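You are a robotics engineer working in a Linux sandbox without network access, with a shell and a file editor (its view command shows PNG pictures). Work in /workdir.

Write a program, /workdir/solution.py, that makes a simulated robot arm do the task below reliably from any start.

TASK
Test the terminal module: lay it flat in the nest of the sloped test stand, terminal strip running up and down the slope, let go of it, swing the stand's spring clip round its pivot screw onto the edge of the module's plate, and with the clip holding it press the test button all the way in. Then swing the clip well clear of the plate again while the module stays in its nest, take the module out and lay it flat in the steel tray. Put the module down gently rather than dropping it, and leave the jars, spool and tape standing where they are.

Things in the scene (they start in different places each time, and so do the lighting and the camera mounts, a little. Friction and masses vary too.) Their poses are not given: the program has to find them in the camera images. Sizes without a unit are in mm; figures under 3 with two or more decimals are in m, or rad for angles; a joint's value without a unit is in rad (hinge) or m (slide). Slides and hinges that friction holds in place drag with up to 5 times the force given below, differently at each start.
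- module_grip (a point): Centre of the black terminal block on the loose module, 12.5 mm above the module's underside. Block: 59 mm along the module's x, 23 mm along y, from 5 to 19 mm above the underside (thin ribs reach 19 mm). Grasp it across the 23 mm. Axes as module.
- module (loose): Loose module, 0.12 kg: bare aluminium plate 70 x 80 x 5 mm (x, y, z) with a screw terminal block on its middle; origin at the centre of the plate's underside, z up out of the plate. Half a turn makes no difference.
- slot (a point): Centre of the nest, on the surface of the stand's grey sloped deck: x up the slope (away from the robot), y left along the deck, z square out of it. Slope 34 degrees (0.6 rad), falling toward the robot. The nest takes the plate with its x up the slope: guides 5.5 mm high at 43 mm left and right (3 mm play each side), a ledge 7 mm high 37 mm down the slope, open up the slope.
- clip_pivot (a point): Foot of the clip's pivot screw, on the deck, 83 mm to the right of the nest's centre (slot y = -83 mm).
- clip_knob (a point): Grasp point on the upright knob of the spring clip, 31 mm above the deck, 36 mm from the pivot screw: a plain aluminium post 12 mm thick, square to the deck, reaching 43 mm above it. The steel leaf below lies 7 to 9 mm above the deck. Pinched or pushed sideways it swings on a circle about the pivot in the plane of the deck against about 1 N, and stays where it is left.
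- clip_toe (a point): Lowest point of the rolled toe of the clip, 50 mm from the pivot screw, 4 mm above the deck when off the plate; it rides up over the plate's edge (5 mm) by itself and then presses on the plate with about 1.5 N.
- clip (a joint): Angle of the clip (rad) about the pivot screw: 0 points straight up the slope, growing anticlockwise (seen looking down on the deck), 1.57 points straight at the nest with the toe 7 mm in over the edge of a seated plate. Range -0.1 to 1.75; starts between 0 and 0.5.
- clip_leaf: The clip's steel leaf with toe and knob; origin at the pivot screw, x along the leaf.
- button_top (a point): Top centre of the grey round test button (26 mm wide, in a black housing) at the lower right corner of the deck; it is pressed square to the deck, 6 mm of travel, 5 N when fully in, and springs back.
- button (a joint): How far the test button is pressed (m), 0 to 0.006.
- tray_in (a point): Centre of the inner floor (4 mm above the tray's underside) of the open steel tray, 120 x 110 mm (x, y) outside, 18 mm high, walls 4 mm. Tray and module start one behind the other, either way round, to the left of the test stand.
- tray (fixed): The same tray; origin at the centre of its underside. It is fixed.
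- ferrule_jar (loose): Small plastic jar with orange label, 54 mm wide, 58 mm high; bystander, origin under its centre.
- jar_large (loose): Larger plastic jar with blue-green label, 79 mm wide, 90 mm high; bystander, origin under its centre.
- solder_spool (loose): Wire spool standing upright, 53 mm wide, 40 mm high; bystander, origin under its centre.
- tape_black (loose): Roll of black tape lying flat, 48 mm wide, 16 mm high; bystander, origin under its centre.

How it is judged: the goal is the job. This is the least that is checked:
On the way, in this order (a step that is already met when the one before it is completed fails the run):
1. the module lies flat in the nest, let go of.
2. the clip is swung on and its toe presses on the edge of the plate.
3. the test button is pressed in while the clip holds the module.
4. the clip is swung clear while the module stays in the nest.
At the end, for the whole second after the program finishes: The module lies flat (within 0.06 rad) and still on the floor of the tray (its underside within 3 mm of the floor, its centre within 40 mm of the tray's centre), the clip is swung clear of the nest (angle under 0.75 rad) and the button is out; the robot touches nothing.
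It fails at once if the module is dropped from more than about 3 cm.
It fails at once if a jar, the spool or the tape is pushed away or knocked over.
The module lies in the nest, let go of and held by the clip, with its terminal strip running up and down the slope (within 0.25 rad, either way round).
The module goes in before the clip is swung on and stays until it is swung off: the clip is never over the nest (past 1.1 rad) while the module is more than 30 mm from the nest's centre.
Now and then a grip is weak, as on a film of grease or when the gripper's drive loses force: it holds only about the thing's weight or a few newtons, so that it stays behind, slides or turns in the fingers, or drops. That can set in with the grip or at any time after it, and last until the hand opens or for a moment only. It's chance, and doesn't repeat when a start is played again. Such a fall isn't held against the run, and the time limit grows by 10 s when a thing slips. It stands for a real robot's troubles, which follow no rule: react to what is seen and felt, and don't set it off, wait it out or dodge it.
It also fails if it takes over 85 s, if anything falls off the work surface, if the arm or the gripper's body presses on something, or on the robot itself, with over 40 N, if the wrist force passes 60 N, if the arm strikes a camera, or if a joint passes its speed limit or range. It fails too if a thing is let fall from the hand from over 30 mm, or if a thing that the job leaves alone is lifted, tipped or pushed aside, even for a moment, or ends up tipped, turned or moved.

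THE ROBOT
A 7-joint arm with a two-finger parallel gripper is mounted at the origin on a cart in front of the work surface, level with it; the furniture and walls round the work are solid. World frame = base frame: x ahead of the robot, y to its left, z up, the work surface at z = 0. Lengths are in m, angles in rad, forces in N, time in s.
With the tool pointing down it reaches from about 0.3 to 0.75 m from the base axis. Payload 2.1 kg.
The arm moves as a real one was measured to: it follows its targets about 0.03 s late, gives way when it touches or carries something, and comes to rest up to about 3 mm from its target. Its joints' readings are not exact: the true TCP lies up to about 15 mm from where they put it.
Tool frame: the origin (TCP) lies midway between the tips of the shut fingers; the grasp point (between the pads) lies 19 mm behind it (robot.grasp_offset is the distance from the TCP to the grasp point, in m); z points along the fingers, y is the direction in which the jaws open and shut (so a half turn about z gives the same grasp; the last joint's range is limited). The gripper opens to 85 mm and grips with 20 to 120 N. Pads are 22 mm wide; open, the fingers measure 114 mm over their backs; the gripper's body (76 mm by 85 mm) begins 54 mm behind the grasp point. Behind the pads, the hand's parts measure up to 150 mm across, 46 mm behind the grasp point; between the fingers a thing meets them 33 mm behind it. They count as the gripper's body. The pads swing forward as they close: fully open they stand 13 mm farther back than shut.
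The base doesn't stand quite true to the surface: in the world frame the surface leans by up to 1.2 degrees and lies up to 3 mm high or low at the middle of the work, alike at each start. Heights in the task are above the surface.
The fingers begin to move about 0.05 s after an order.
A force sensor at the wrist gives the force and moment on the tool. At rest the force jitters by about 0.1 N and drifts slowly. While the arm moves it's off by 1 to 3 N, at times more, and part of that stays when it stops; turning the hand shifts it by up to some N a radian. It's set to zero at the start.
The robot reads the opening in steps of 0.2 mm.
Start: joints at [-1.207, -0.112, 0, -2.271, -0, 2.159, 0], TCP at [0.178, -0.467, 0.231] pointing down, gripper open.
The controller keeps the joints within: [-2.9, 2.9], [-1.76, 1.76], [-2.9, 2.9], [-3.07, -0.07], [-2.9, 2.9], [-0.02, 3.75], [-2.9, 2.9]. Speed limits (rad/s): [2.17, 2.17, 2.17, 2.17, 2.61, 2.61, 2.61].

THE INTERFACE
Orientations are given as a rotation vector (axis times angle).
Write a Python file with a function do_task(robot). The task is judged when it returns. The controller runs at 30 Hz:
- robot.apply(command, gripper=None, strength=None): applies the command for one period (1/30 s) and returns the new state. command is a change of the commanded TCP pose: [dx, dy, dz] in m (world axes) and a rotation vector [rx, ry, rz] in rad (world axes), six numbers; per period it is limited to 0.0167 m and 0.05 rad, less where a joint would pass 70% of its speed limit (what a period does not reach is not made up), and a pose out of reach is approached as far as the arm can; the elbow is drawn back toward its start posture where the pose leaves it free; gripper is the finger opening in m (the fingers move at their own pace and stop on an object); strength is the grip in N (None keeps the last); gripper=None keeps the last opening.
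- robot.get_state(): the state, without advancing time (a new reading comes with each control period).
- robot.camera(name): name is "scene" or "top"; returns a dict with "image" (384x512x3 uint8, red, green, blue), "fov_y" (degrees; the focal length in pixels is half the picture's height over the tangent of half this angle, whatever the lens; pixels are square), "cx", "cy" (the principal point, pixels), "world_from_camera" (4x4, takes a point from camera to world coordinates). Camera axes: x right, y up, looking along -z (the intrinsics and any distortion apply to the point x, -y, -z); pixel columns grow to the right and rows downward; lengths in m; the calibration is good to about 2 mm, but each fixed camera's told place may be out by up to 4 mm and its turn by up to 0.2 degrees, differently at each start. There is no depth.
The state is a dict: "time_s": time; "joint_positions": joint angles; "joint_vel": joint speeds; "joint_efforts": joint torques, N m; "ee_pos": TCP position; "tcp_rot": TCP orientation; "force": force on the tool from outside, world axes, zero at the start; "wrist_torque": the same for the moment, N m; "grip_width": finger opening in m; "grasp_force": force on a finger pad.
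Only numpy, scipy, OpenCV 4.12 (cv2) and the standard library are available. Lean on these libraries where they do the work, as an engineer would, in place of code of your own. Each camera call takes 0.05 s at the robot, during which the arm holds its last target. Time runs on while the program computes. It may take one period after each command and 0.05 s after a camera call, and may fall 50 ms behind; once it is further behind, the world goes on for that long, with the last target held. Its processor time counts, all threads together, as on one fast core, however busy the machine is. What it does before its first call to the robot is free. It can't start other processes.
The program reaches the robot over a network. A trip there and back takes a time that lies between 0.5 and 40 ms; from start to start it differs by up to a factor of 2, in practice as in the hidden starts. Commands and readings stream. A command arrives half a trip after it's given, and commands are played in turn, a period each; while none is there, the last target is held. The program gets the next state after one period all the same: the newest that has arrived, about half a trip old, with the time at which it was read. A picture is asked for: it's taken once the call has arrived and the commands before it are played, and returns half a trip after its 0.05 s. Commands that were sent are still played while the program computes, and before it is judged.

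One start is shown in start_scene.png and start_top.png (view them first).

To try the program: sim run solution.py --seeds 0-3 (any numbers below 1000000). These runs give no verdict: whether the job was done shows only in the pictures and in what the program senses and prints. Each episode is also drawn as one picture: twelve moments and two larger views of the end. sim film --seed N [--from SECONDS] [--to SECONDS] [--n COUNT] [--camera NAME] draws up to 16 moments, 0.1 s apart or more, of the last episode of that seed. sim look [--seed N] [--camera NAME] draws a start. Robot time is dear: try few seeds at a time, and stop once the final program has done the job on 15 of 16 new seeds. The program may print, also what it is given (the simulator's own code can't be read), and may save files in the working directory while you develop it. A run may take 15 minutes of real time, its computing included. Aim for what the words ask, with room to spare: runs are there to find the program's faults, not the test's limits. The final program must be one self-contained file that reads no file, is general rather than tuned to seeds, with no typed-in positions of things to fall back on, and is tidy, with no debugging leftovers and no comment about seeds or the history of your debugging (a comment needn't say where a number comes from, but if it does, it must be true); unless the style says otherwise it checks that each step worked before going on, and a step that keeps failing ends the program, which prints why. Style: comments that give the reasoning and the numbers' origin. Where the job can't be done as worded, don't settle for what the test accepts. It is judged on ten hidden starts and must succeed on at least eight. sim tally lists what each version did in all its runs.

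```bash
cd /workdir; ls -la; sim --help; nproc; python3 -V
```

View /workdir/start_scene.png

View /workdir/start_top.png

```text
total 652
drwxr-xr-x  3 agent agent   4096 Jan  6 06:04 .
drwxr-xr-x 23 root  root    4096 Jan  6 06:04 ..
drwxr-xr-x  2 agent agent   4096 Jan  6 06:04 pics
-rw-r--r--  1 agent agent 339598 Jan  1  1970 start_scene.png
-rw-r--r--  1 agent agent 313373 Jan  1  1970 start_top.png
usage: sim [-h] {run,look,film,tally} ...

positional arguments:
  {run,look,film,tally}

options:
  -h, --help            show this help message and exit
4
Python 3.13.15
```

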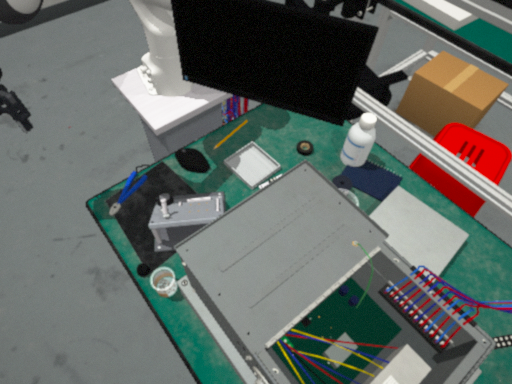

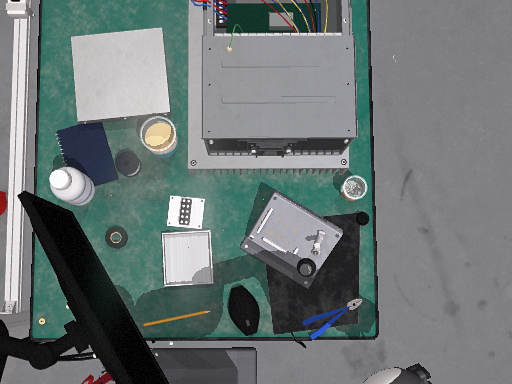

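```bash
cd /workdir; for c in run look film tally; do sim $c --help; done; ls pics; sim tally
```

```bash
cd /workdir; python3 -c "
import cv2
im=cv2.imread('start_top.png');print(im.shape)
cv2.imwrite('z.png',cv2.resize(im[160:320,150:380],None,fx=5,fy=5,interpolation=cv2.INTER_CUBIC))
im=cv2.imread('start_scene.png')
cv2.imwrite('z2.png',cv2.resize(im[120:280,120:320],None,fx=5,fy=5,interpolation=cv2.INTER_CUBIC))
"; pip list 2>/dev/null
```

```text
usage: sim run [-h] [--seeds SEEDS] [--film] program

positional arguments:
  program

options:
  -h, --help     show this help message and exit
  --seeds SEEDS
  --film
usage: sim look [-h] [--seed SEED] [--camera CAMERA]

options:
  -h, --help       show this help message and exit
  --seed SEED
  --camera CAMERA
usage: sim film [-h] [--seed SEED] [--from START] [--to STOP] [--n N]
                [--camera CAMERA]

options:
  -h, --help       show this help message and exit
  --seed SEED
  --from START
  --to STOP
  --n N
  --camera CAMERA
usage: sim tally [-h] [program]

positional arguments:
  program

options:
  -h, --help  show this help message and exit
no runs yet
```

```text
(384, 512, 3)
```

View /workdir/z.png

View /workdir/z2.png

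```bash
cd /workdir; for s in 1 2 3; do sim look --seed $s --camera top; done; sim look --seed 1;  ls -la pics; python3 -c "import scipy,numpy,cv2;print(scipy.__version__,numpy.__version__,cv2.__version__)"; python3 -c "import matplotlib"
```

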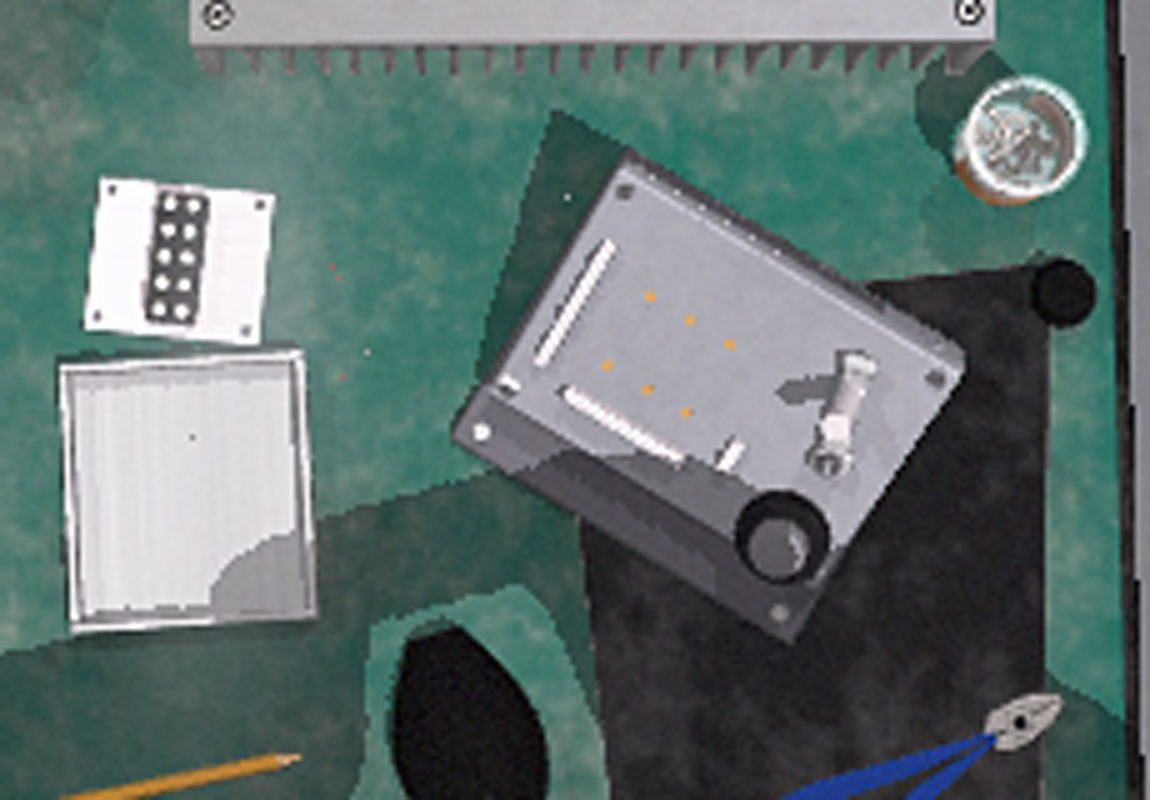

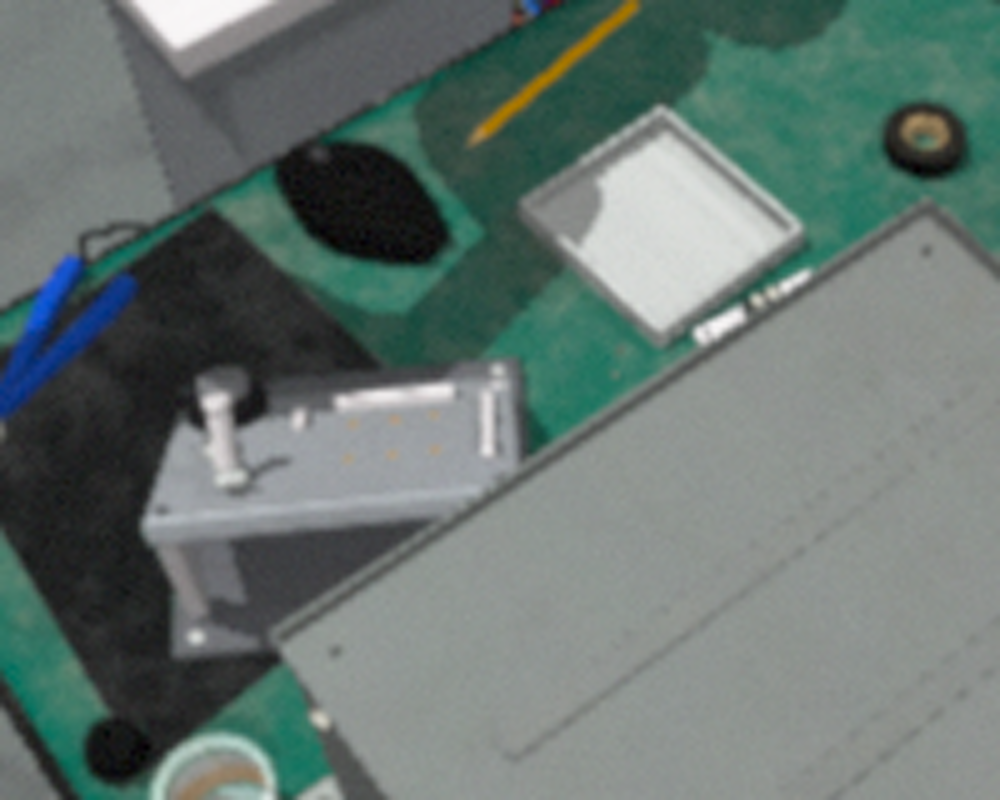

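```text
picture: /workdir/pics/look_1.png
picture: /workdir/pics/look_2.png
picture: /workdir/pics/look_3.png
picture: /workdir/pics/look_4.png
total 1272
drwxr-xr-x 2 agent agent   4096 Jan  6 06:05 .
drwxr-xr-x 3 agent agent   4096 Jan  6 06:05 ..
-rw-r--r-- 1 agent agent 314166 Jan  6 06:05 look_1.png
-rw-r--r-- 1 agent agent 317153 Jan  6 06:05 look_2.png
-rw-r--r-- 1 agent agent 314885 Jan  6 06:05 look_3.png
-rw-r--r-- 1 agent agent 341083 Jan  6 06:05 look_4.png
1.16.1 2.3.5 4.12.0
Traceback (most recent call last):
  File "<string>", line 1, in <module>
    import matplotlib
ModuleNotFoundError: No module named 'matplotlib'
```

```bash
cd /workdir; mkdir -p data; cat > cap.py <<'E'
import numpy as np, pickle, os, time, glob
def do_task(robot):
    s=robot.get_state()
    d={'state':s,'top':[robot.camera('top') for i in range(3)],'scene':[robot.camera('scene') for i in range(3)]}
    print(s, robot.grasp_offset, [a for a in dir(robot) if a[0]!='_'])
    for k in('top','scene'): print({a:b for a,b in d[k][0].items() if a!='image'})
    pickle.dump(d,open('/workdir/data/cap_%d.pkl'%time.time_ns(),'wb'))
E
time sim run cap.py --seeds 0-3; ls data pics
```

```text
seed 0: ran (1.76 s)
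  peaks (forces smoothed over 0.04 s; joint_speed as a share of its limit): {'wrist_N': 0.04, 'joint_speed': 0.0}
  printed:
    {'time_s': 0.0, 'joint_positions': array([-1.20702360e+00, -1.11825759e-01,  3.91877882e-05, -2.27262277e+00,
           -7.30939643e-05,  2.15951781e+00,  4.20080257e-05]), 'joint_vel': array([-0.0034171 , -0.00091205, -0.00260012,  0.00026301,  0.00172089,
            0.00464839,  0.00052889]), 'joint_efforts': array([ -0.34476716, -26.7268061 ,  -0.44781792,  23.1342666 ,
             0.5787692 ,   2.65226654,   0.1152033 ]), 'ee_pos': array([ 0.17767288, -0.46666507,  0.23063006]), 'tcp_rot': array([-2.58610236e+00,  1.78254093e+00,  1.71215236e-03]), 'force': array([0., 0., 0.]), 'wrist_torque': array([-0.00435435, -0.00281655, -0.00654963]), 'grasp_force': 0.0, 'grip_width': 0.08535999999999999} 0.0187 ['Unreachable', 'apply', 'camera', 'get_state', 'grasp_offset']
    {'fov_y': 33.96869036990095, 'cx': 242.47369184385286, 'cy': 209.43350004745008, 'world_from_camera': array([[ 0.00407124,  0.98971668, -0.14298366,  0.37503693],
           [-0.99998533,  0.00351858, -0.00411784, -0.10815061],
           [-0.00357239,  0.14299832,  0.98971648,  1.39284755],
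           [ 0.        ,  0.        ,  0.        ,  1.        ]])}
    {'fov_y': 57.29544607432597, 'cx': 249.03691465529536, 'cy': 189.97740817643503, 'world_from_camera': array([[ 0.65838007, -0.62605866,  0.41783519,  0.88866387],
           [ 0.75268225,  0.54928489, -0.36298146, -0.43857233],
           [-0.00226287,  0.55347689,  0.83286146,  0.79834024],
           [ 0.        ,  0.        ,  0.        ,  1.        ]])}
seed 1: ran (1.81 s)
  peaks (forces smoothed over 0.04 s; joint_speed as a share of its limit): {'wrist_N': 0.04, 'joint_speed': 0.0}
  printed:
    {'time_s': 0.0, 'joint_positions': array([-1.20700179e+00, -1.11805768e-01,  8.76569197e-06, -2.27264449e+00,
           -6.69316690e-05,  2.15957551e+00, -1.10969662e-06]), 'joint_vel': array([-0.00292445,  0.00033912,  0.00382751,  0.00317753,  0.00214379,
            0.00209113,  0.00149409]), 'joint_efforts': array([ -0.34190491, -26.70550822,  -0.43757925,  23.15961935,
             0.59774108,   2.66044642,   0.11486984]), 'ee_pos': array([ 0.17767208, -0.46667062,  0.23061531]), 'tcp_rot': array([-2.58613193e+00,  1.78250164e+00,  1.68385100e-03]), 'force': array([0., 0., 0.]), 'wrist_torque': array([ 0.00646324, -0.01478759,  0.00437506]), 'grasp_force': 0.0, 'grip_width': 0.08535999999999999} 0.0187 ['Unreachable', 'apply', 'camera', 'get_state', 'grasp_offset']
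    {'fov_y': 33.96869036990095, 'cx': 242.47369184385286, 'cy': 209.43350004745008, 'world_from_camera': array([[-1.93164156e-02,  9.92777716e-01, -1.18403053e-01,
             3.77318395e-01],
           [-9.99813414e-01, -1.91941008e-02,  2.17338891e-03,
            -1.19579355e-01],
           [-1.14948061e-04,  1.18422943e-01,  9.92963239e-01,
             1.38991044e+00],
           [ 0.00000000e+00,  0.00000000e+00,  0.00000000e+00,
             1.00000000e+00]])}
    {'fov_y': 57.29544607432597, 'cx': 249.03691465529536, 'cy': 189.97740817643503, 'world_from_camera': array([[ 0.67739977, -0.62642741,  0.38564006,  0.90391849],
           [ 0.73549753,  0.56738934, -0.37028734, -0.42079889],
           [ 0.01315008,  0.53446987,  0.84508522,  0.80319336],
           [ 0.        ,  0.        ,  0.        ,  1.        ]])}
seed 2: ran (1.81 s)
  peaks (forces smoothed over 0.04 s; joint_speed as a share of its limit): {'wrist_N': 0.04, 'joint_speed': 0.0}
  printed:
    {'time_s': 0.0, 'joint_positions': array([-1.20697243e+00, -1.11805021e-01,  2.27958208e-05, -2.27262481e+00,
           -9.06651949e-05,  2.15959301e+00,  1.34282846e-05]), 'joint_vel': array([ 0.00205204,  0.00168331,  0.002209  , -0.0021931 ,  0.00172789,
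            0.00037211,  0.00045268]), 'joint_efforts': array([ -0.34515138, -26.72505725,  -0.46941063,  23.13403429,
             0.58460398,   2.653712  ,   0.09216627]), 'ee_pos': array([ 0.17769276, -0.46667688,  0.23062537]), 'tcp_rot': array([-2.58620082e+00,  1.78246910e+00,  1.65576827e-03]), 'force': array([0., 0., 0.]), 'wrist_torque': array([ 0.00162774,  0.00849205, -0.00462509]), 'grasp_force': 0.0, 'grip_width': 0.08535999999999999} 0.0187 ['Unreachable', 'apply', 'camera', 'get_state', 'grasp_offset']
    {'fov_y': 33.96869036990095, 'cx': 242.47369184385286, 'cy': 209.43350004745008, 'world_from_camera': array([[-0.02882463,  0.98997248, -0.13828818,  0.36154885],
           [-0.99951073, -0.03022587, -0.00804305, -0.12630045],
           [-0.01214228,  0.13798868,  0.99035937,  1.41633686],
           [ 0.        ,  0.        ,  0.        ,  1.        ]])}
    {'fov_y': 57.29544607432597, 'cx': 249.03691465529536, 'cy': 189.97740817643503, 'world_from_camera': array([[ 0.64860868, -0.65025418,  0.39557083,  0.88452524],
           [ 0.76089831,  0.54136618, -0.35770997, -0.44054458],
           [ 0.01845373,  0.53300297,  0.84591211,  0.80885981],
           [ 0.        ,  0.        ,  0.        ,  1.        ]])}
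seed 3: ran (1.75 s)
  peaks (forces smoothed over 0.04 s; joint_speed as a share of its limit): {'wrist_N': 0.04, 'joint_speed': 0.0}
  printed:
    {'time_s': 0.0, 'joint_positions': array([-1.20699358e+00, -1.11808946e-01,  1.00774441e-06, -2.27262729e+00,
           -3.75718232e-05,  2.15956402e+00,  2.03069804e-05]), 'joint_vel': array([ 2.93465383e-04,  2.34822178e-03, -4.74828244e-04, -1.40868916e-03,
            9.56800159e-05, -2.51601577e-03,  1.33367492e-05]), 'joint_efforts': array([ -0.32352848, -26.71596232,  -0.45829124,  23.11458394,
             0.58405027,   2.66607382,   0.1193148 ]), 'ee_pos': array([ 0.17767903, -0.46667271,  0.23062367]), 'tcp_rot': array([-2.58608578e+00,  1.78254087e+00,  1.64984254e-03]), 'force': array([0., 0., 0.]), 'wrist_torque': array([-0.00430157, -0.00597995, -0.00914439]), 'grasp_force': 0.0, 'grip_width': 0.08535999999999999} 0.0187 ['Unreachable', 'apply', 'camera', 'get_state', 'grasp_offset']
    {'fov_y': 33.96869036990095, 'cx': 242.47369184385286, 'cy': 209.43350004745008, 'world_from_camera': array([[-0.01242825,  0.99196911, -0.12586824,  0.37708161],
           [-0.99986102, -0.01372754, -0.00946042, -0.12682468],
           [-0.0111123 ,  0.12573317,  0.99200186,  1.41184104],
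           [ 0.        ,  0.        ,  0.        ,  1.        ]])}
    {'fov_y': 57.29544607432597, 'cx': 249.03691465529536, 'cy': 189.97740817643503, 'world_from_camera': array([[ 0.65331525, -0.64027652,  0.40401134,  0.89338183],
           [ 0.7567077 ,  0.53537294, -0.37519232, -0.42934435],
           [ 0.02393009,  0.55083735,  0.83426948,  0.81314014],
           [ 0.        ,  0.        ,  0.        ,  1.        ]])}
4 run
data:
cap_1799215561449647787.pkl
cap_1799215561451064344.pkl
cap_1799215561471936538.pkl
cap_1799215562842072984.pkl

pics:
look_1.png
look_2.png
look_3.png
look_4.png

real	0m10.971s
user	0m0.027s
sys	0m0.012s
```

```bash
cd /workdir; cat > cap.py <<'E'
import numpy as np, pickle, os, time, glob
def do_task(robot):
    s=robot.get_state()
    d={'state':s,'top':[robot.camera('top') for i in range(2)],'scene':[robot.camera('scene') for i in range(1)]}
    tag='%d'%int(d['top'][0]['world_from_camera'][0,3]*1e7)
    print(tag)
    pickle.dump(d,open('/workdir/data/cap_%s.pkl'%tag,'wb'))
E
sim run cap.py --seeds 4-15 | grep -v peaks | grep -v printed | paste - - | tee seeds.txt
python3 - <<'E'
import glob,pickle,os
m={'3750369':0,'3773183':1,'3615488':2,'3770816':3}
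for l in open('seeds.txt'):
    w=l.split()
    if w[0]=='seed': m[w[-1]]=int(w[1][:-1])
for f in glob.glob('data/cap_*'):
    d=pickle.load(open(f,'rb')); tag='%d'%int(d['top'][0]['world_from_camera'][0,3]*1e7)
    os.rename(f,'data/s%d.pkl'%m[tag])
import cv2,numpy as np
for k,sl in (('top',(slice(130,330),slice(130,390))),('scene',(slice(110,310),slice(90,350)))):
    ims=[pickle.load(open('data/s%d.pkl'%i,'rb'))[k][0]['image'][sl][...,::-1] for i in range(16)]
    cv2.imwrite('z_%s.png'%k,cv2.resize(np.vstack([np.hstack(ims[i*4:i*4+4]) for i in range(4)]),None,fx=1.8,fy=1.8,interpolation=cv2.INTER_CUBIC))
E
```

View /workdir/z_top.png

View /workdir/z_scene.png

```text
seed 4: ran (1.57 s)	    3791257
seed 5: ran (1.57 s)	    3525984
seed 6: ran (1.57 s)	    3612687
seed 7: ran (1.57 s)	    3791820
seed 8: ran (1.52 s)	    3516239
seed 9: ran (1.57 s)	    3489778
seed 10: ran (1.52 s)	    3650247
seed 11: ran (1.57 s)	    3549305
seed 12: ran (1.57 s)	    3582149
seed 13: ran (1.57 s)	    3766239
seed 14: ran (1.57 s)	    3529633
seed 15: ran (1.54 s)	    3553487
12 run
```

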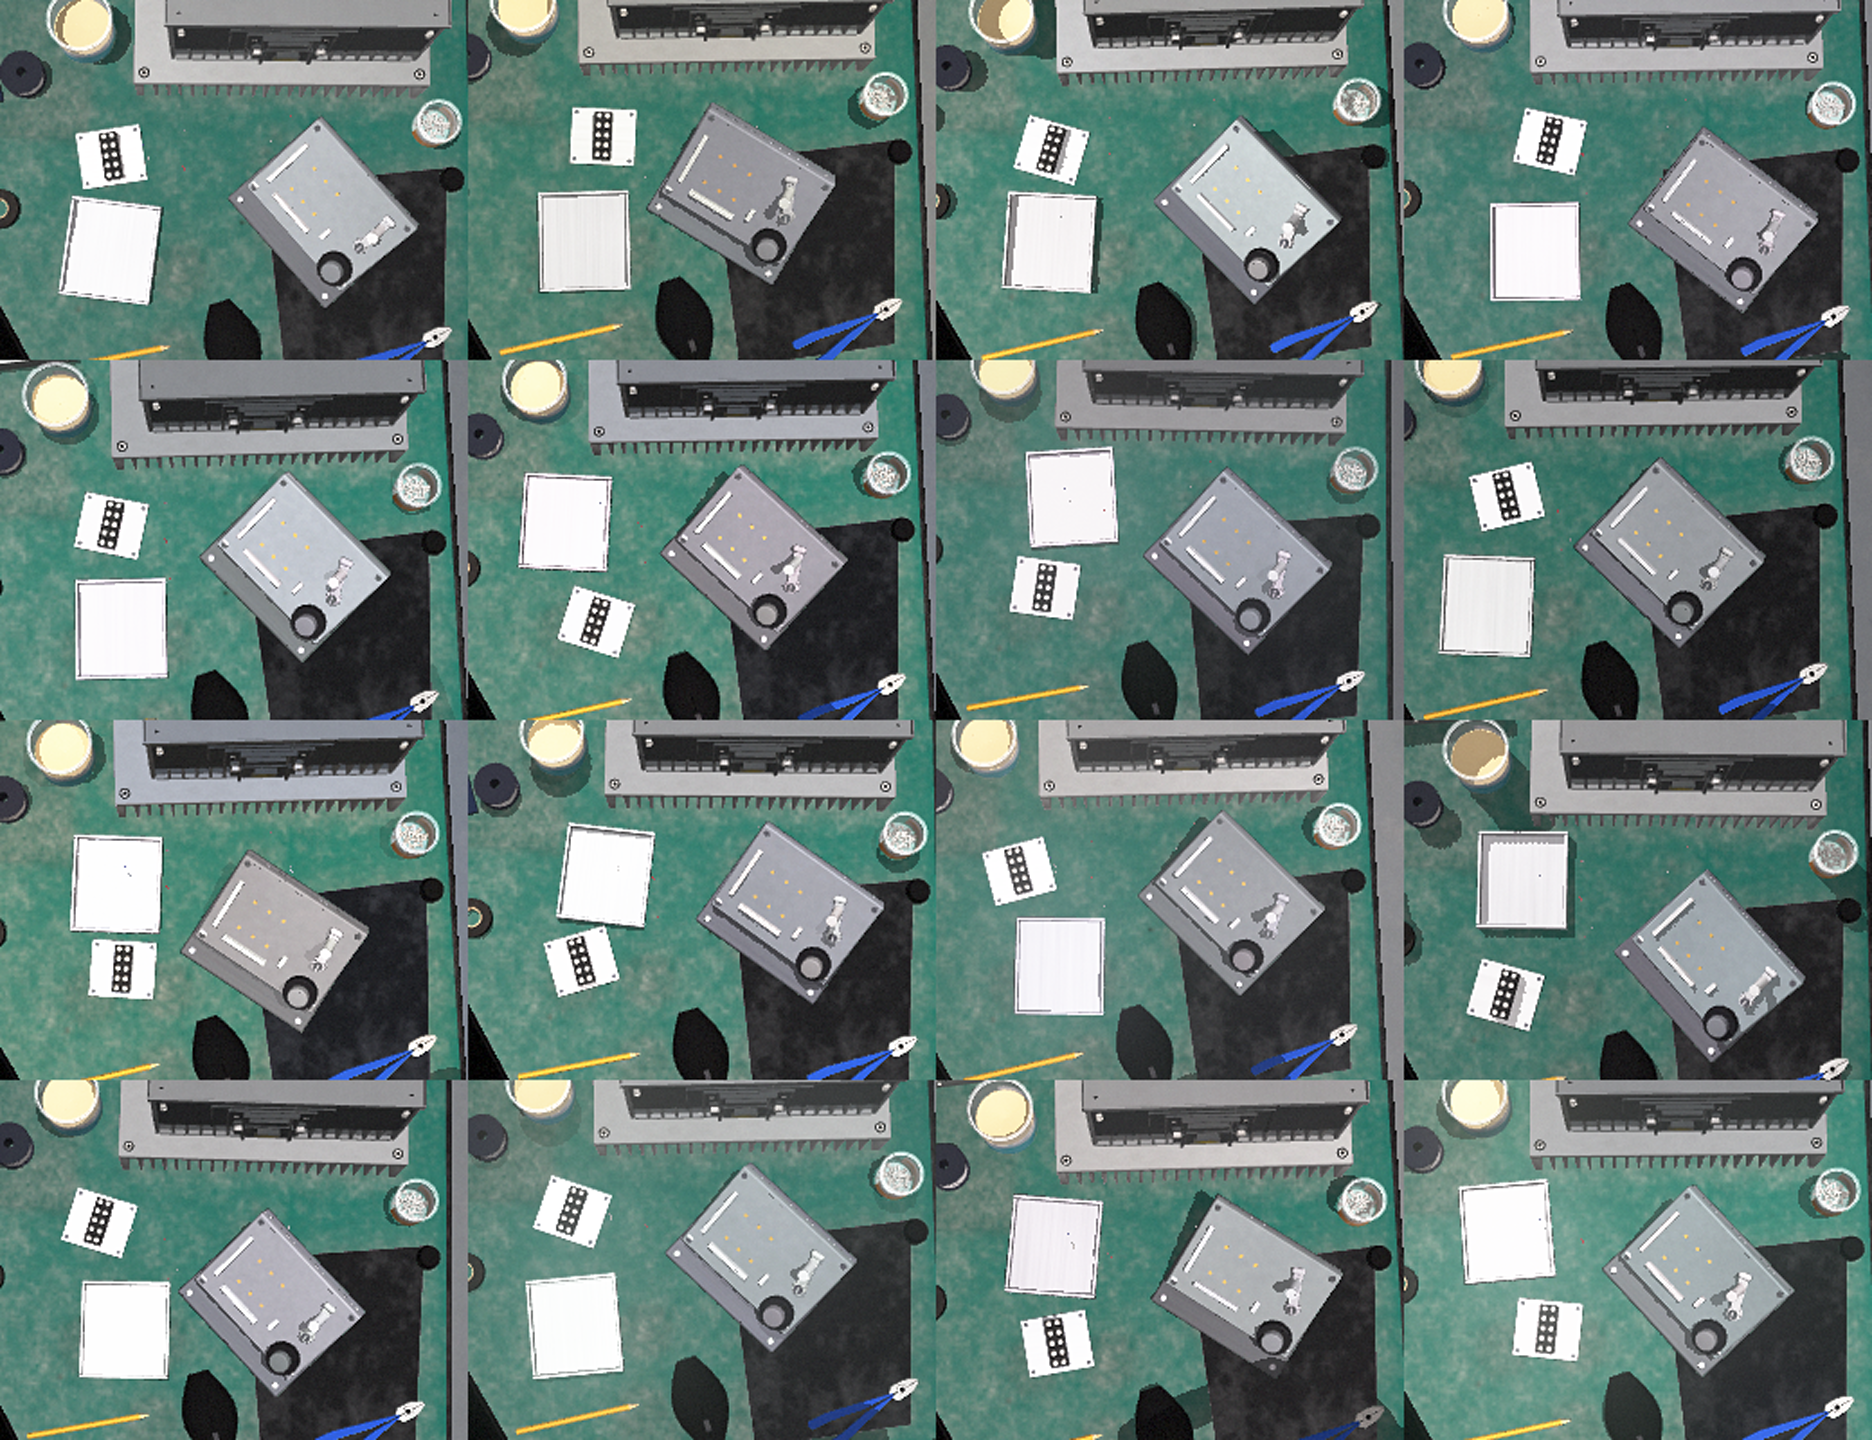

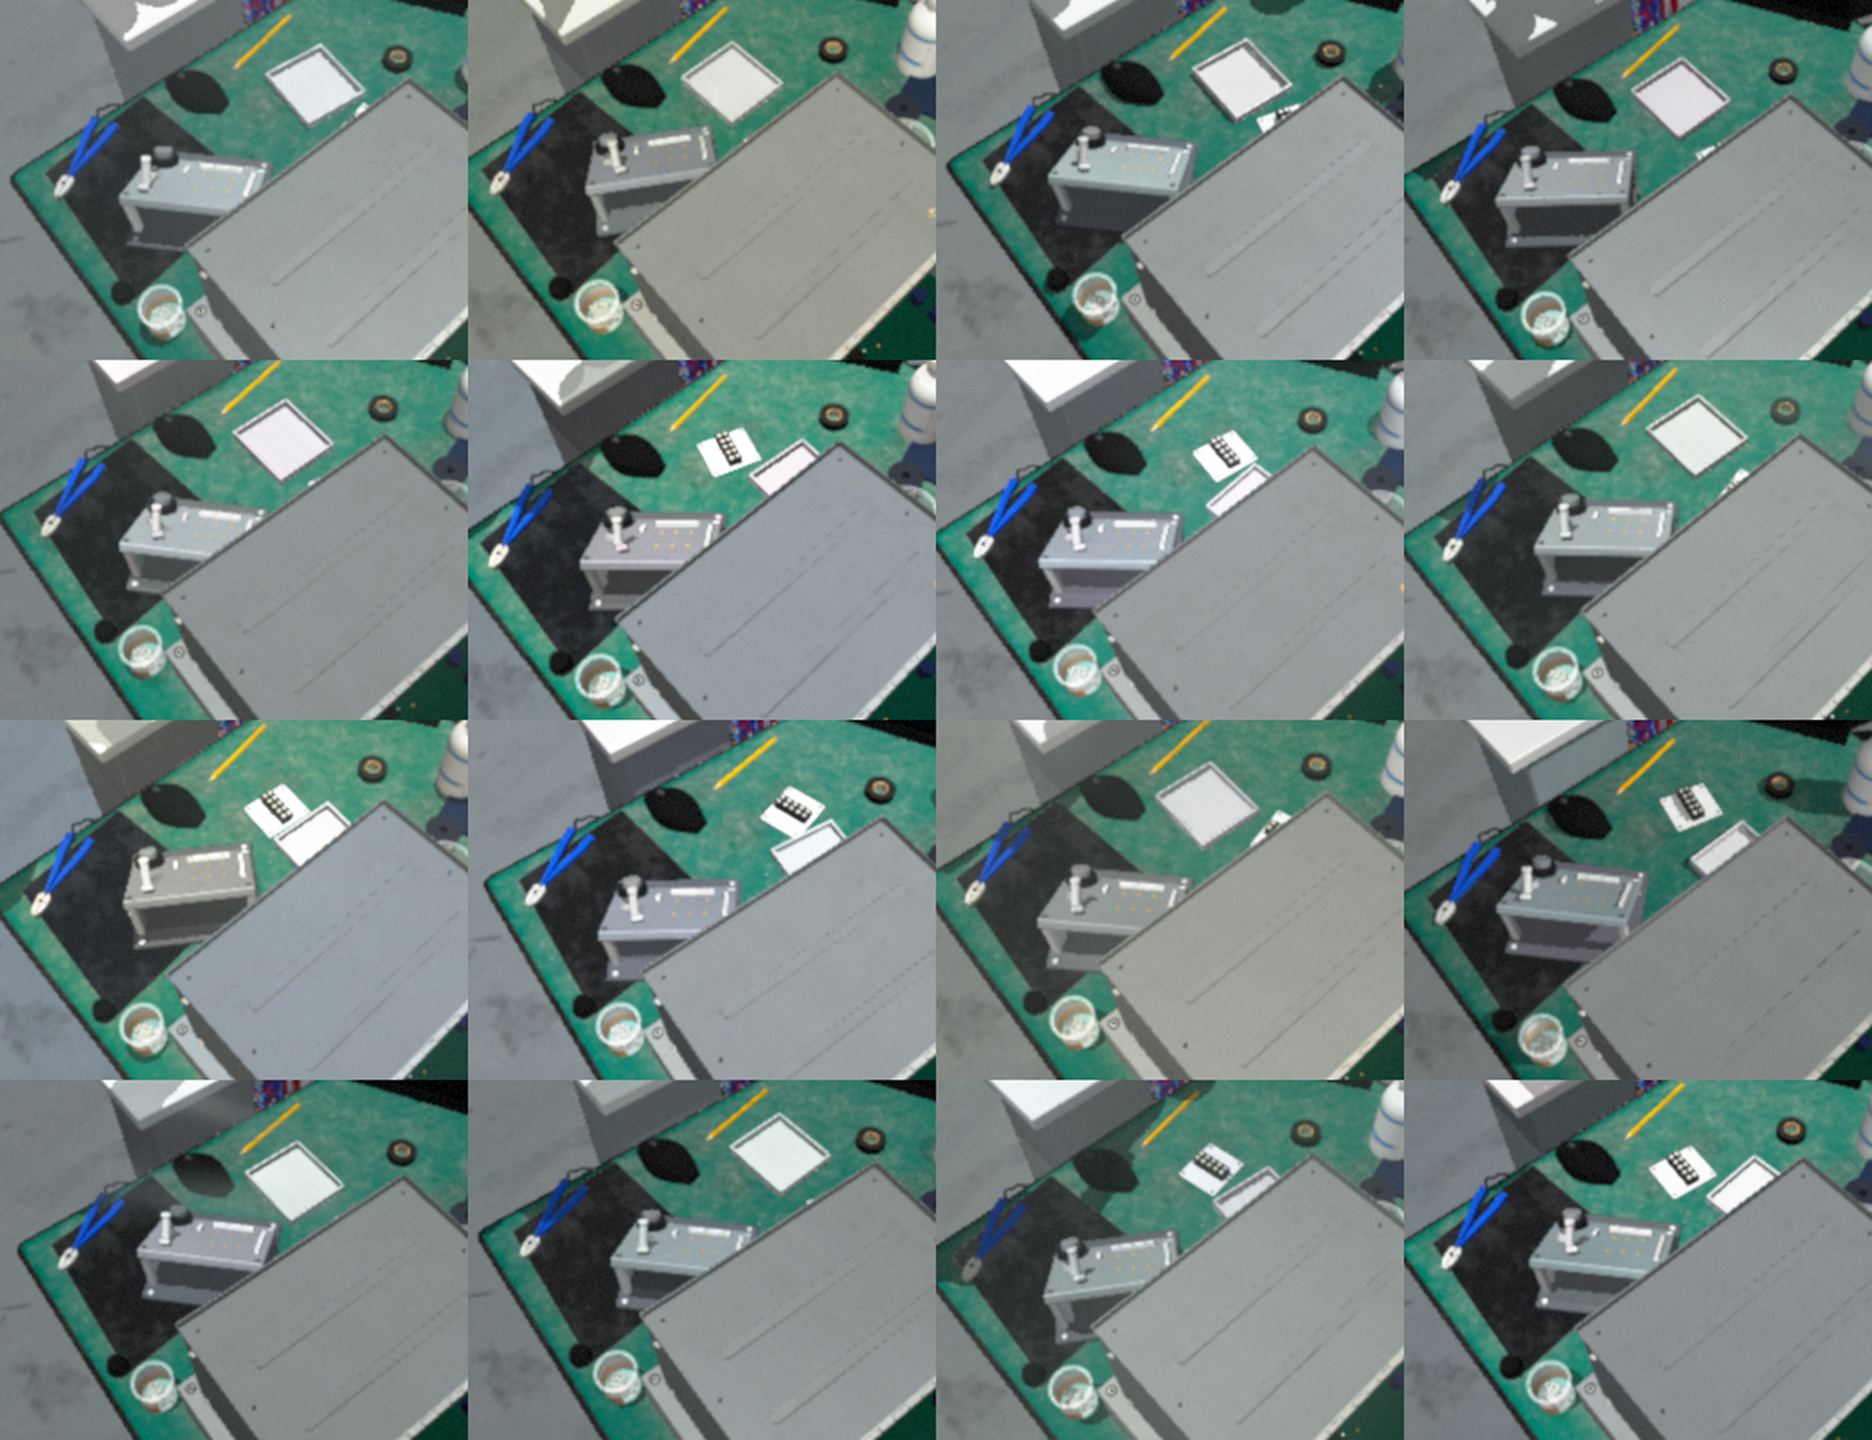

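```bash
cd /workdir; cat > dev.py <<'E'
import pickle, numpy as np, cv2
from scipy.spatial.transform import Rotation as R
def load(i): return pickle.load(open('data/s%d.pkl'%i,'rb'))
def proj(c,P):
    T=c['world_from_camera']; f=192/np.tan(np.radians(c['fov_y'])/2)
    p=(np.asarray(P)-T[:3,3])@T[:3,:3]
    return np.stack([c['cx']+f*p[...,0]/-p[...,2], c['cy']-f*p[...,1]/-p[...,2]],-1)
def back(c,uv,z):
    T=c['world_from_camera']; f=192/np.tan(np.radians(c['fov_y'])/2); uv=np.asarray(uv,float)
    d=np.stack([(uv[...,0]-c['cx'])/f,-(uv[...,1]-c['cy'])/f,-np.ones(uv.shape[:-1])],-1)@T[:3,:3].T
    return T[:3,3]+d*((z-T[2,3])/d[...,2])[...,None]
def rect(c,o,Rm,xr,yr,res,img=None):
    xs=np.arange(xr[1],xr[0]-1e-9,-res); ys=np.arange(yr[1],yr[0]-1e-9,-res)
    X,Y=np.meshgrid(xs,ys,indexing='ij')
    uv=proj(c,o+X[...,None]*Rm[:,0]+Y[...,None]*Rm[:,1]).astype(np.float32)
    return cv2.remap(c['image'] if img is None else img,uv[...,0],uv[...,1],cv2.INTER_CUBIC)
E
python3 - <<'E'
from dev import *
from scipy import ndimage as ni
for i in range(16):
    d=load(i); c=d['top'][0]
    a,b=[x['image'].astype(float) for x in d['top'][:2]]
    im=(a+b)/2
    o=im[...,0]-im[...,2]; o=o-ni.median_filter(o,7)
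    m=(o>25)&(im[...,0]>im[...,1])
    m[:190]=0;m[280:]=0;m[:,:240]=0;m[:,330:]=0
    l,n=ni.label(m,np.ones((3,3)))
    print(i,'noise',(a-b).std().round(2),n,np.round(ni.center_of_mass(o,l,range(1,n+1)),1)[:,::-1].tolist(), ni.maximum(o,l,range(1,n+1)))
d=load(0)
cv2.imwrite('z.png',cv2.resize(rect(d['top'][0],np.zeros(3),np.eye(3),(0.15,0.85),(-0.45,0.45),0.001)[...,::-1],None,fx=1.5,fy=1.5))
E
```

View /workdir/z.png

```text
0 noise 2.52 10 [[291.0, 194.0], [308.0, 195.0], [280.0, 208.0], [304.2, 223.2], [310.5, 230.3], [291.6, 234.5], [316.9, 237.5], [257.0, 239.5], [297.8, 241.6], [304.1, 248.5]] [140.   27.   48.5 158.5 158.  148.  160.   38.  159.5 159. ]
1 noise 2.54 7 [[290.0, 200.0], [269.7, 216.6], [277.7, 221.6], [286.0, 226.5], [261.1, 230.8], [269.1, 235.7], [277.2, 240.5]] [ 62.  152.5 155.  162.5 157.  156.5 160.5]
2 noise 2.5 7 [[273.0, 199.0], [296.1, 222.8], [302.7, 229.6], [284.6, 234.5], [309.5, 236.2], [291.2, 241.2], [297.6, 247.5]] [ 53.5 143.  140.  141.  155.5 148.  141. ]
3 noise 2.55 10 [[276.0, 200.0], [296.0, 201.0], [274.3, 224.3], [272.0, 229.0], [297.5, 230.4], [305.2, 236.2], [312.4, 241.9], [287.5, 243.3], [294.8, 248.9], [302.4, 254.6]] [ 40.5  32.5  33.5 108.  151.  155.  153.  157.  151.5 149. ]
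4 noise 2.52 7 [[286.6, 220.2], [293.5, 227.0], [275.1, 232.1], [300.2, 233.6], [281.5, 238.8], [241.0, 239.0], [288.2, 245.4]] [166.  165.5 166.  164.  163.   33.5 172. ]
5 noise 2.55 6 [[280.5, 216.0], [287.2, 222.3], [269.5, 228.4], [294.2, 228.4], [276.5, 234.5], [283.1, 240.7]] [147.5 147.5 153.5 150.5 149.5 143.5]
6 noise 2.62 7 [[271.0, 200.0], [289.5, 218.2], [296.5, 224.5], [278.5, 230.3], [303.3, 230.9], [285.2, 236.4], [291.9, 242.8]] [ 43.5 158.  115.5 157.  150.5 153.  149.5]
7 noise 2.67 6 [[269.8, 213.3], [276.7, 219.8], [258.4, 225.5], [283.6, 226.5], [265.2, 232.0], [272.0, 238.5]] [160.5 157.5 162.  154.  158.  165. ]
8 noise 2.5 10 [[280.0, 192.0], [268.0, 202.0], [291.0, 211.0], [291.5, 213.5], [271.3, 230.9], [279.2, 236.2], [287.1, 241.4], [262.3, 244.8], [270.0, 249.9], [277.7, 255.1]] [ 86.5  25.5  54.5  44.  144.  149.5 150.  145.5 146.  146.5]
9 noise 2.54 7 [[298.6, 214.2], [306.5, 219.6], [314.1, 225.1], [289.1, 227.7], [296.6, 233.2], [304.2, 238.4], [257.0, 240.5]] [163.5 159.5 163.5 163.  164.5 171.   31.5]
10 noise 2.37 7 [[263.0, 201.0], [287.1, 207.5], [293.7, 214.2], [275.7, 219.5], [300.5, 220.5], [282.4, 225.9], [289.0, 232.5]] [ 31.5 149.  151.  145.5 134.  149.  154. ]
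11 noise 2.55 9 [[287.0, 200.0], [298.4, 213.4], [276.0, 214.0], [293.7, 242.1], [300.2, 249.2], [281.4, 253.4], [306.6, 256.5], [287.6, 260.5], [293.8, 267.6]] [ 99.5  43.   50.  163.5 169.  170.5 155.  156.  168. ]
12 noise 2.52 7 [[290.0, 211.5], [273.8, 230.2], [280.2, 236.9], [262.3, 241.4], [286.5, 243.8], [268.5, 248.3], [274.8, 254.9]] [ 67.  158.  156.  158.  155.5 157.  155. ]
13 noise 2.42 6 [[283.9, 204.8], [291.1, 211.3], [273.2, 217.2], [297.9, 217.7], [279.8, 223.7], [286.7, 230.1]] [154.5 159.  159.  152.  151.5 155.5]
14 noise 2.54 8 [[286.0, 194.0], [290.8, 222.5], [299.0, 227.5], [307.0, 232.5], [281.8, 236.7], [289.8, 241.7], [297.8, 246.7], [250.0, 252.0]] [ 27.5 158.5 157.5 159.  153.  151.5 151.   29. ]
15 noise 2.24 6 [[286.2, 216.4], [292.6, 223.5], [274.2, 228.3], [299.3, 230.4], [280.6, 235.2], [287.2, 242.2]] [154.5 150.5 154.  151.5 152.5 153. ]
```

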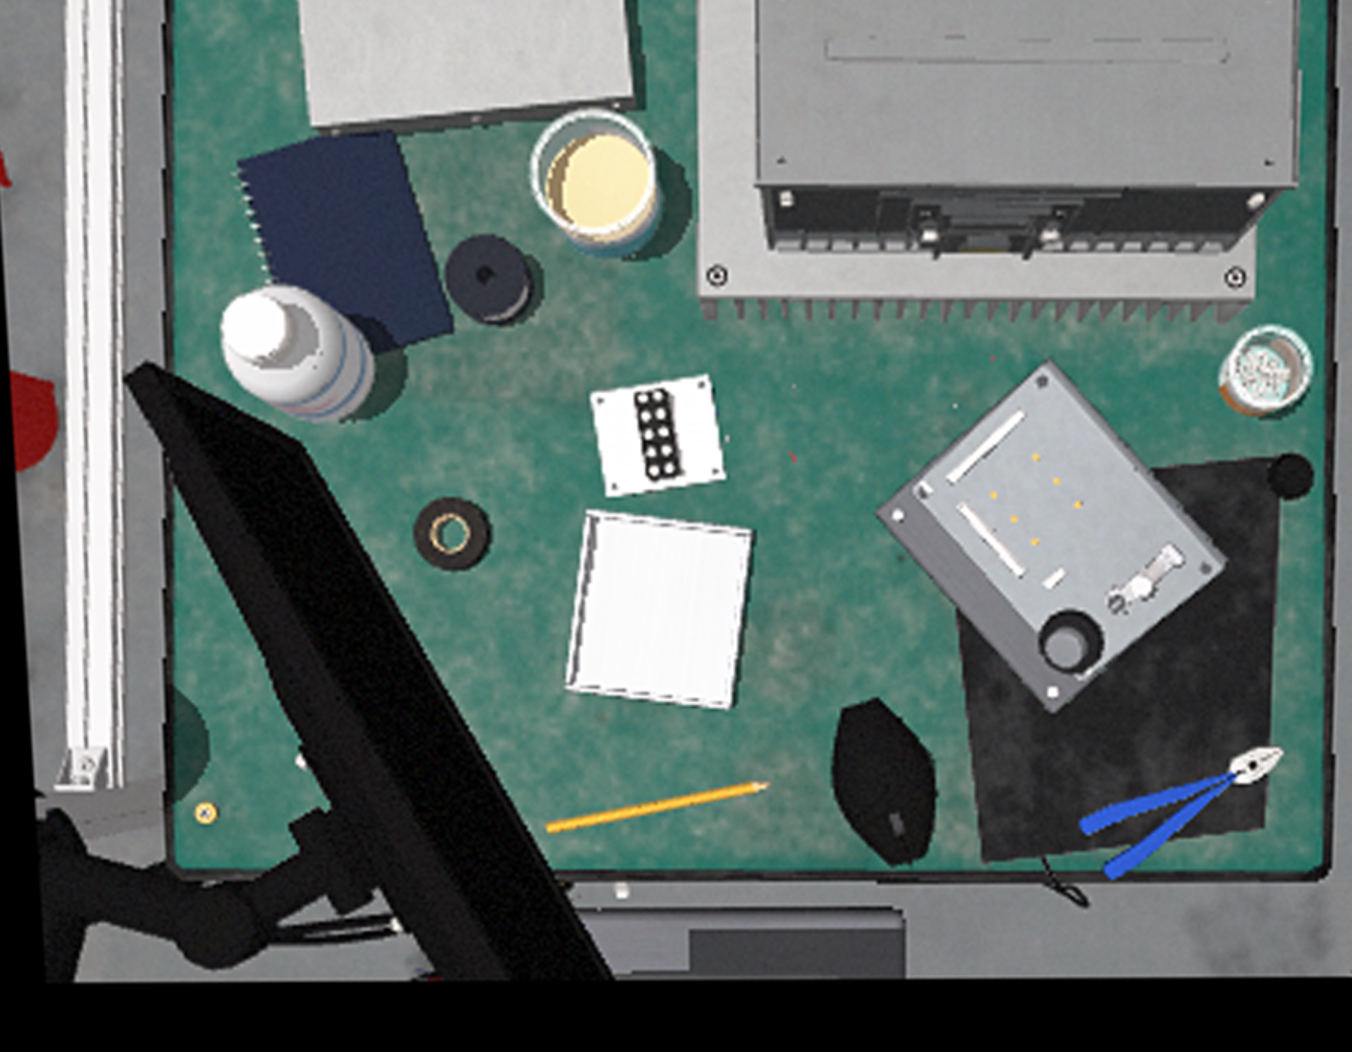

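```bash
cd /workdir; cat > geo.py <<'E'
from dev import *
from scipy import ndimage as ni
from scipy.optimize import least_squares
def Rs(psi): return R.from_euler('ZY',[psi,-0.6]).as_matrix()
def pins(c,im):
    o=im[...,0]-im[...,2]; o=o-ni.median_filter(o,7)
    m=(o>25)&(im[...,0]>im[...,1]); m[:200]=0;m[280:]=0;m[:,:240]=0;m[:,330:]=0
    l,n=ni.label(m,np.ones((3,3))); mx=np.array(ni.maximum(o,l,range(1,n+1)))
    k=np.argsort(-mx)[:6]+1
    l=ni.grey_dilation(l,(3,3))
    return np.array(ni.center_of_mass(np.clip(o,0,None),l,k))[:,::-1]
D=[load(i) for i in range(16)]
poses=[]
def fit(i,h,a,b):
    c=D[i]['top'][0]; im=np.mean([x['image'] for x in D[i]['top']],0)
    uv=pins(c,im); W=back(c,uv,h); o=W.mean(0)
    L=(W-o)@Rs(-0.7); idx=np.argsort(L[:,0]); idx=np.r_[idx[:3][np.argsort(L[idx[:3],1])],idx[3:][np.argsort(L[idx[3:],1])]]
    uv=uv[idx]
    def res(p):
        M=np.array([[x*p[3],y*p[4],0] for x in(-1,1) for y in(-1,0,1)])
        return (proj(c,np.r_[p[:2],h]+M@Rs(p[2]).T)-uv).ravel()
    r=least_squares(res,[o[0],o[1],-0.7,a,b])
    return r
if __name__=='__main__':
  for i in range(16):
    r=fit(i,0.07,.02,.02)
    # height from the scene camera
    c=D[i]['scene'][0]; im=c['image'].astype(np.float32); o=cv2.GaussianBlur(im[...,0]-im[...,2],(0,0),0.7); o=o-ni.median_filter(o,9)
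    ct=D[i]['top'][0]; uv0=proj(ct,np.r_[r.x[:2],0.07]); best=[]
    M=np.array([[x*r.x[3],y*r.x[4],0] for x in(-1,1) for y in(-1,0,1)])
    for h in np.arange(0.04,0.11,0.0005):
      for dl in np.arange(-0.01,0.01,0.0005):
        P=back(ct,uv0,h)+M@Rs(r.x[2]).T+dl*c['world_from_camera'][:3,0]; u=proj(c,P)
        best.append((ni.map_coordinates(o,u[:,::-1].T,order=1).mean(),h,dl))
    print(i,r.x.round(4),np.std(r.fun).round(2),np.round(max(best),4))
E
python3 geo.py
```

```text
0 [ 0.51   -0.2331 -0.8544  0.0199  0.0199] 0.06 [ 2.55606e+01  7.35000e-02 -2.00000e-03]
1 [ 0.4928 -0.1869 -0.5716  0.0199  0.0199] 0.06 [ 2.2398e+01  5.2500e-02 -2.0000e-03]
2 [ 0.4899 -0.2306 -0.8302  0.0198  0.0199] 0.08 [28.4945  0.07    0.    ]
3 [ 0.4744 -0.2358 -0.6743  0.0198  0.02  ] 0.08 [2.0851e+01 6.5000e-02 3.0000e-03]
4 [ 0.5191 -0.2186 -0.832   0.0198  0.0198] 0.06 [ 2.81714e+01  6.00000e-02 -2.00000e-03]
5 [ 0.5141 -0.2022 -0.7696  0.0199  0.0198] 0.08 [38.0216  0.0605  0.    ]
6 [ 0.5014 -0.2292 -0.7408  0.0199  0.0198] 0.07 [2.60194e+01 6.65000e-02 2.00000e-03]
7 [ 0.5075 -0.1974 -0.7861  0.0198  0.0199] 0.03 [ 2.87322e+01  6.80000e-02 -1.00000e-03]
8 [ 0.485  -0.1911 -0.6236  0.0199  0.02  ] 0.04 [2.51789e+01 5.95000e-02 3.00000e-03]
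9 [ 0.5211 -0.2274 -0.6249  0.0199  0.02  ] 0.06 [ 3.07063e+01  7.50000e-02 -2.50000e-03]
10 [ 0.5244 -0.2343 -0.8102  0.0199  0.0201] 0.06 [2.95242e+01 6.65000e-02 1.50000e-03]
11 [ 0.4738 -0.2216 -0.8455  0.0199  0.0199] 0.04 [2.42566e+01 6.20000e-02 5.00000e-04]
12 [ 0.4853 -0.1928 -0.8031  0.0199  0.0199] 0.05 [ 2.37977e+01  6.00000e-02 -2.50000e-03]
13 [ 0.5206 -0.1999 -0.7779  0.0199  0.0199] 0.07 [ 2.46531e+01  7.05000e-02 -5.00000e-04]
14 [ 0.5118 -0.2198 -0.5977  0.0199  0.0199] 0.08 [ 2.70936e+01  6.15000e-02 -1.50000e-03]
15 [ 0.5094 -0.201  -0.8374  0.02    0.02  ] 0.05 [ 3.32578e+01  6.10000e-02 -2.00000e-03]
```

```bash
cd /workdir; cat > geo2.py <<'E'
from geo import *
H=0.0645
acc=[];acs=[]
for i in range(16):
    r=fit(i,H,.02,.02); o=np.r_[r.x[:2],H]; c=D[i]['top'][0]
    acc.append(rect(c,o,Rs(r.x[2]),(-0.12,0.08),(-0.14,0.09),0.0002).astype(float))
A=np.mean(acc,0).astype(np.uint8)[...,::-1].copy()
for x in range(-120,81,10):
    v=int((80-x)*5); cv2.line(A,(0,v),(15,v),(0,0,255)); cv2.putText(A,str(x),(17,v+4),0,0.4,(0,0,255))
for y in range(-140,91,10):
    u=int((90-y)*5); cv2.line(A,(u,0),(u,15),(0,0,255)); cv2.putText(A,str(y),(u-12,27),0,0.4,(0,0,255))
for x in range(-120,81,10):
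  for y in range(-140,91,10): cv2.circle(A,(int((90-y)*5),int((80-x)*5)),1,(0,0,255),-1)
cv2.imwrite('z.png',A)
E
python3 geo2.py
```

View /workdir/z.png

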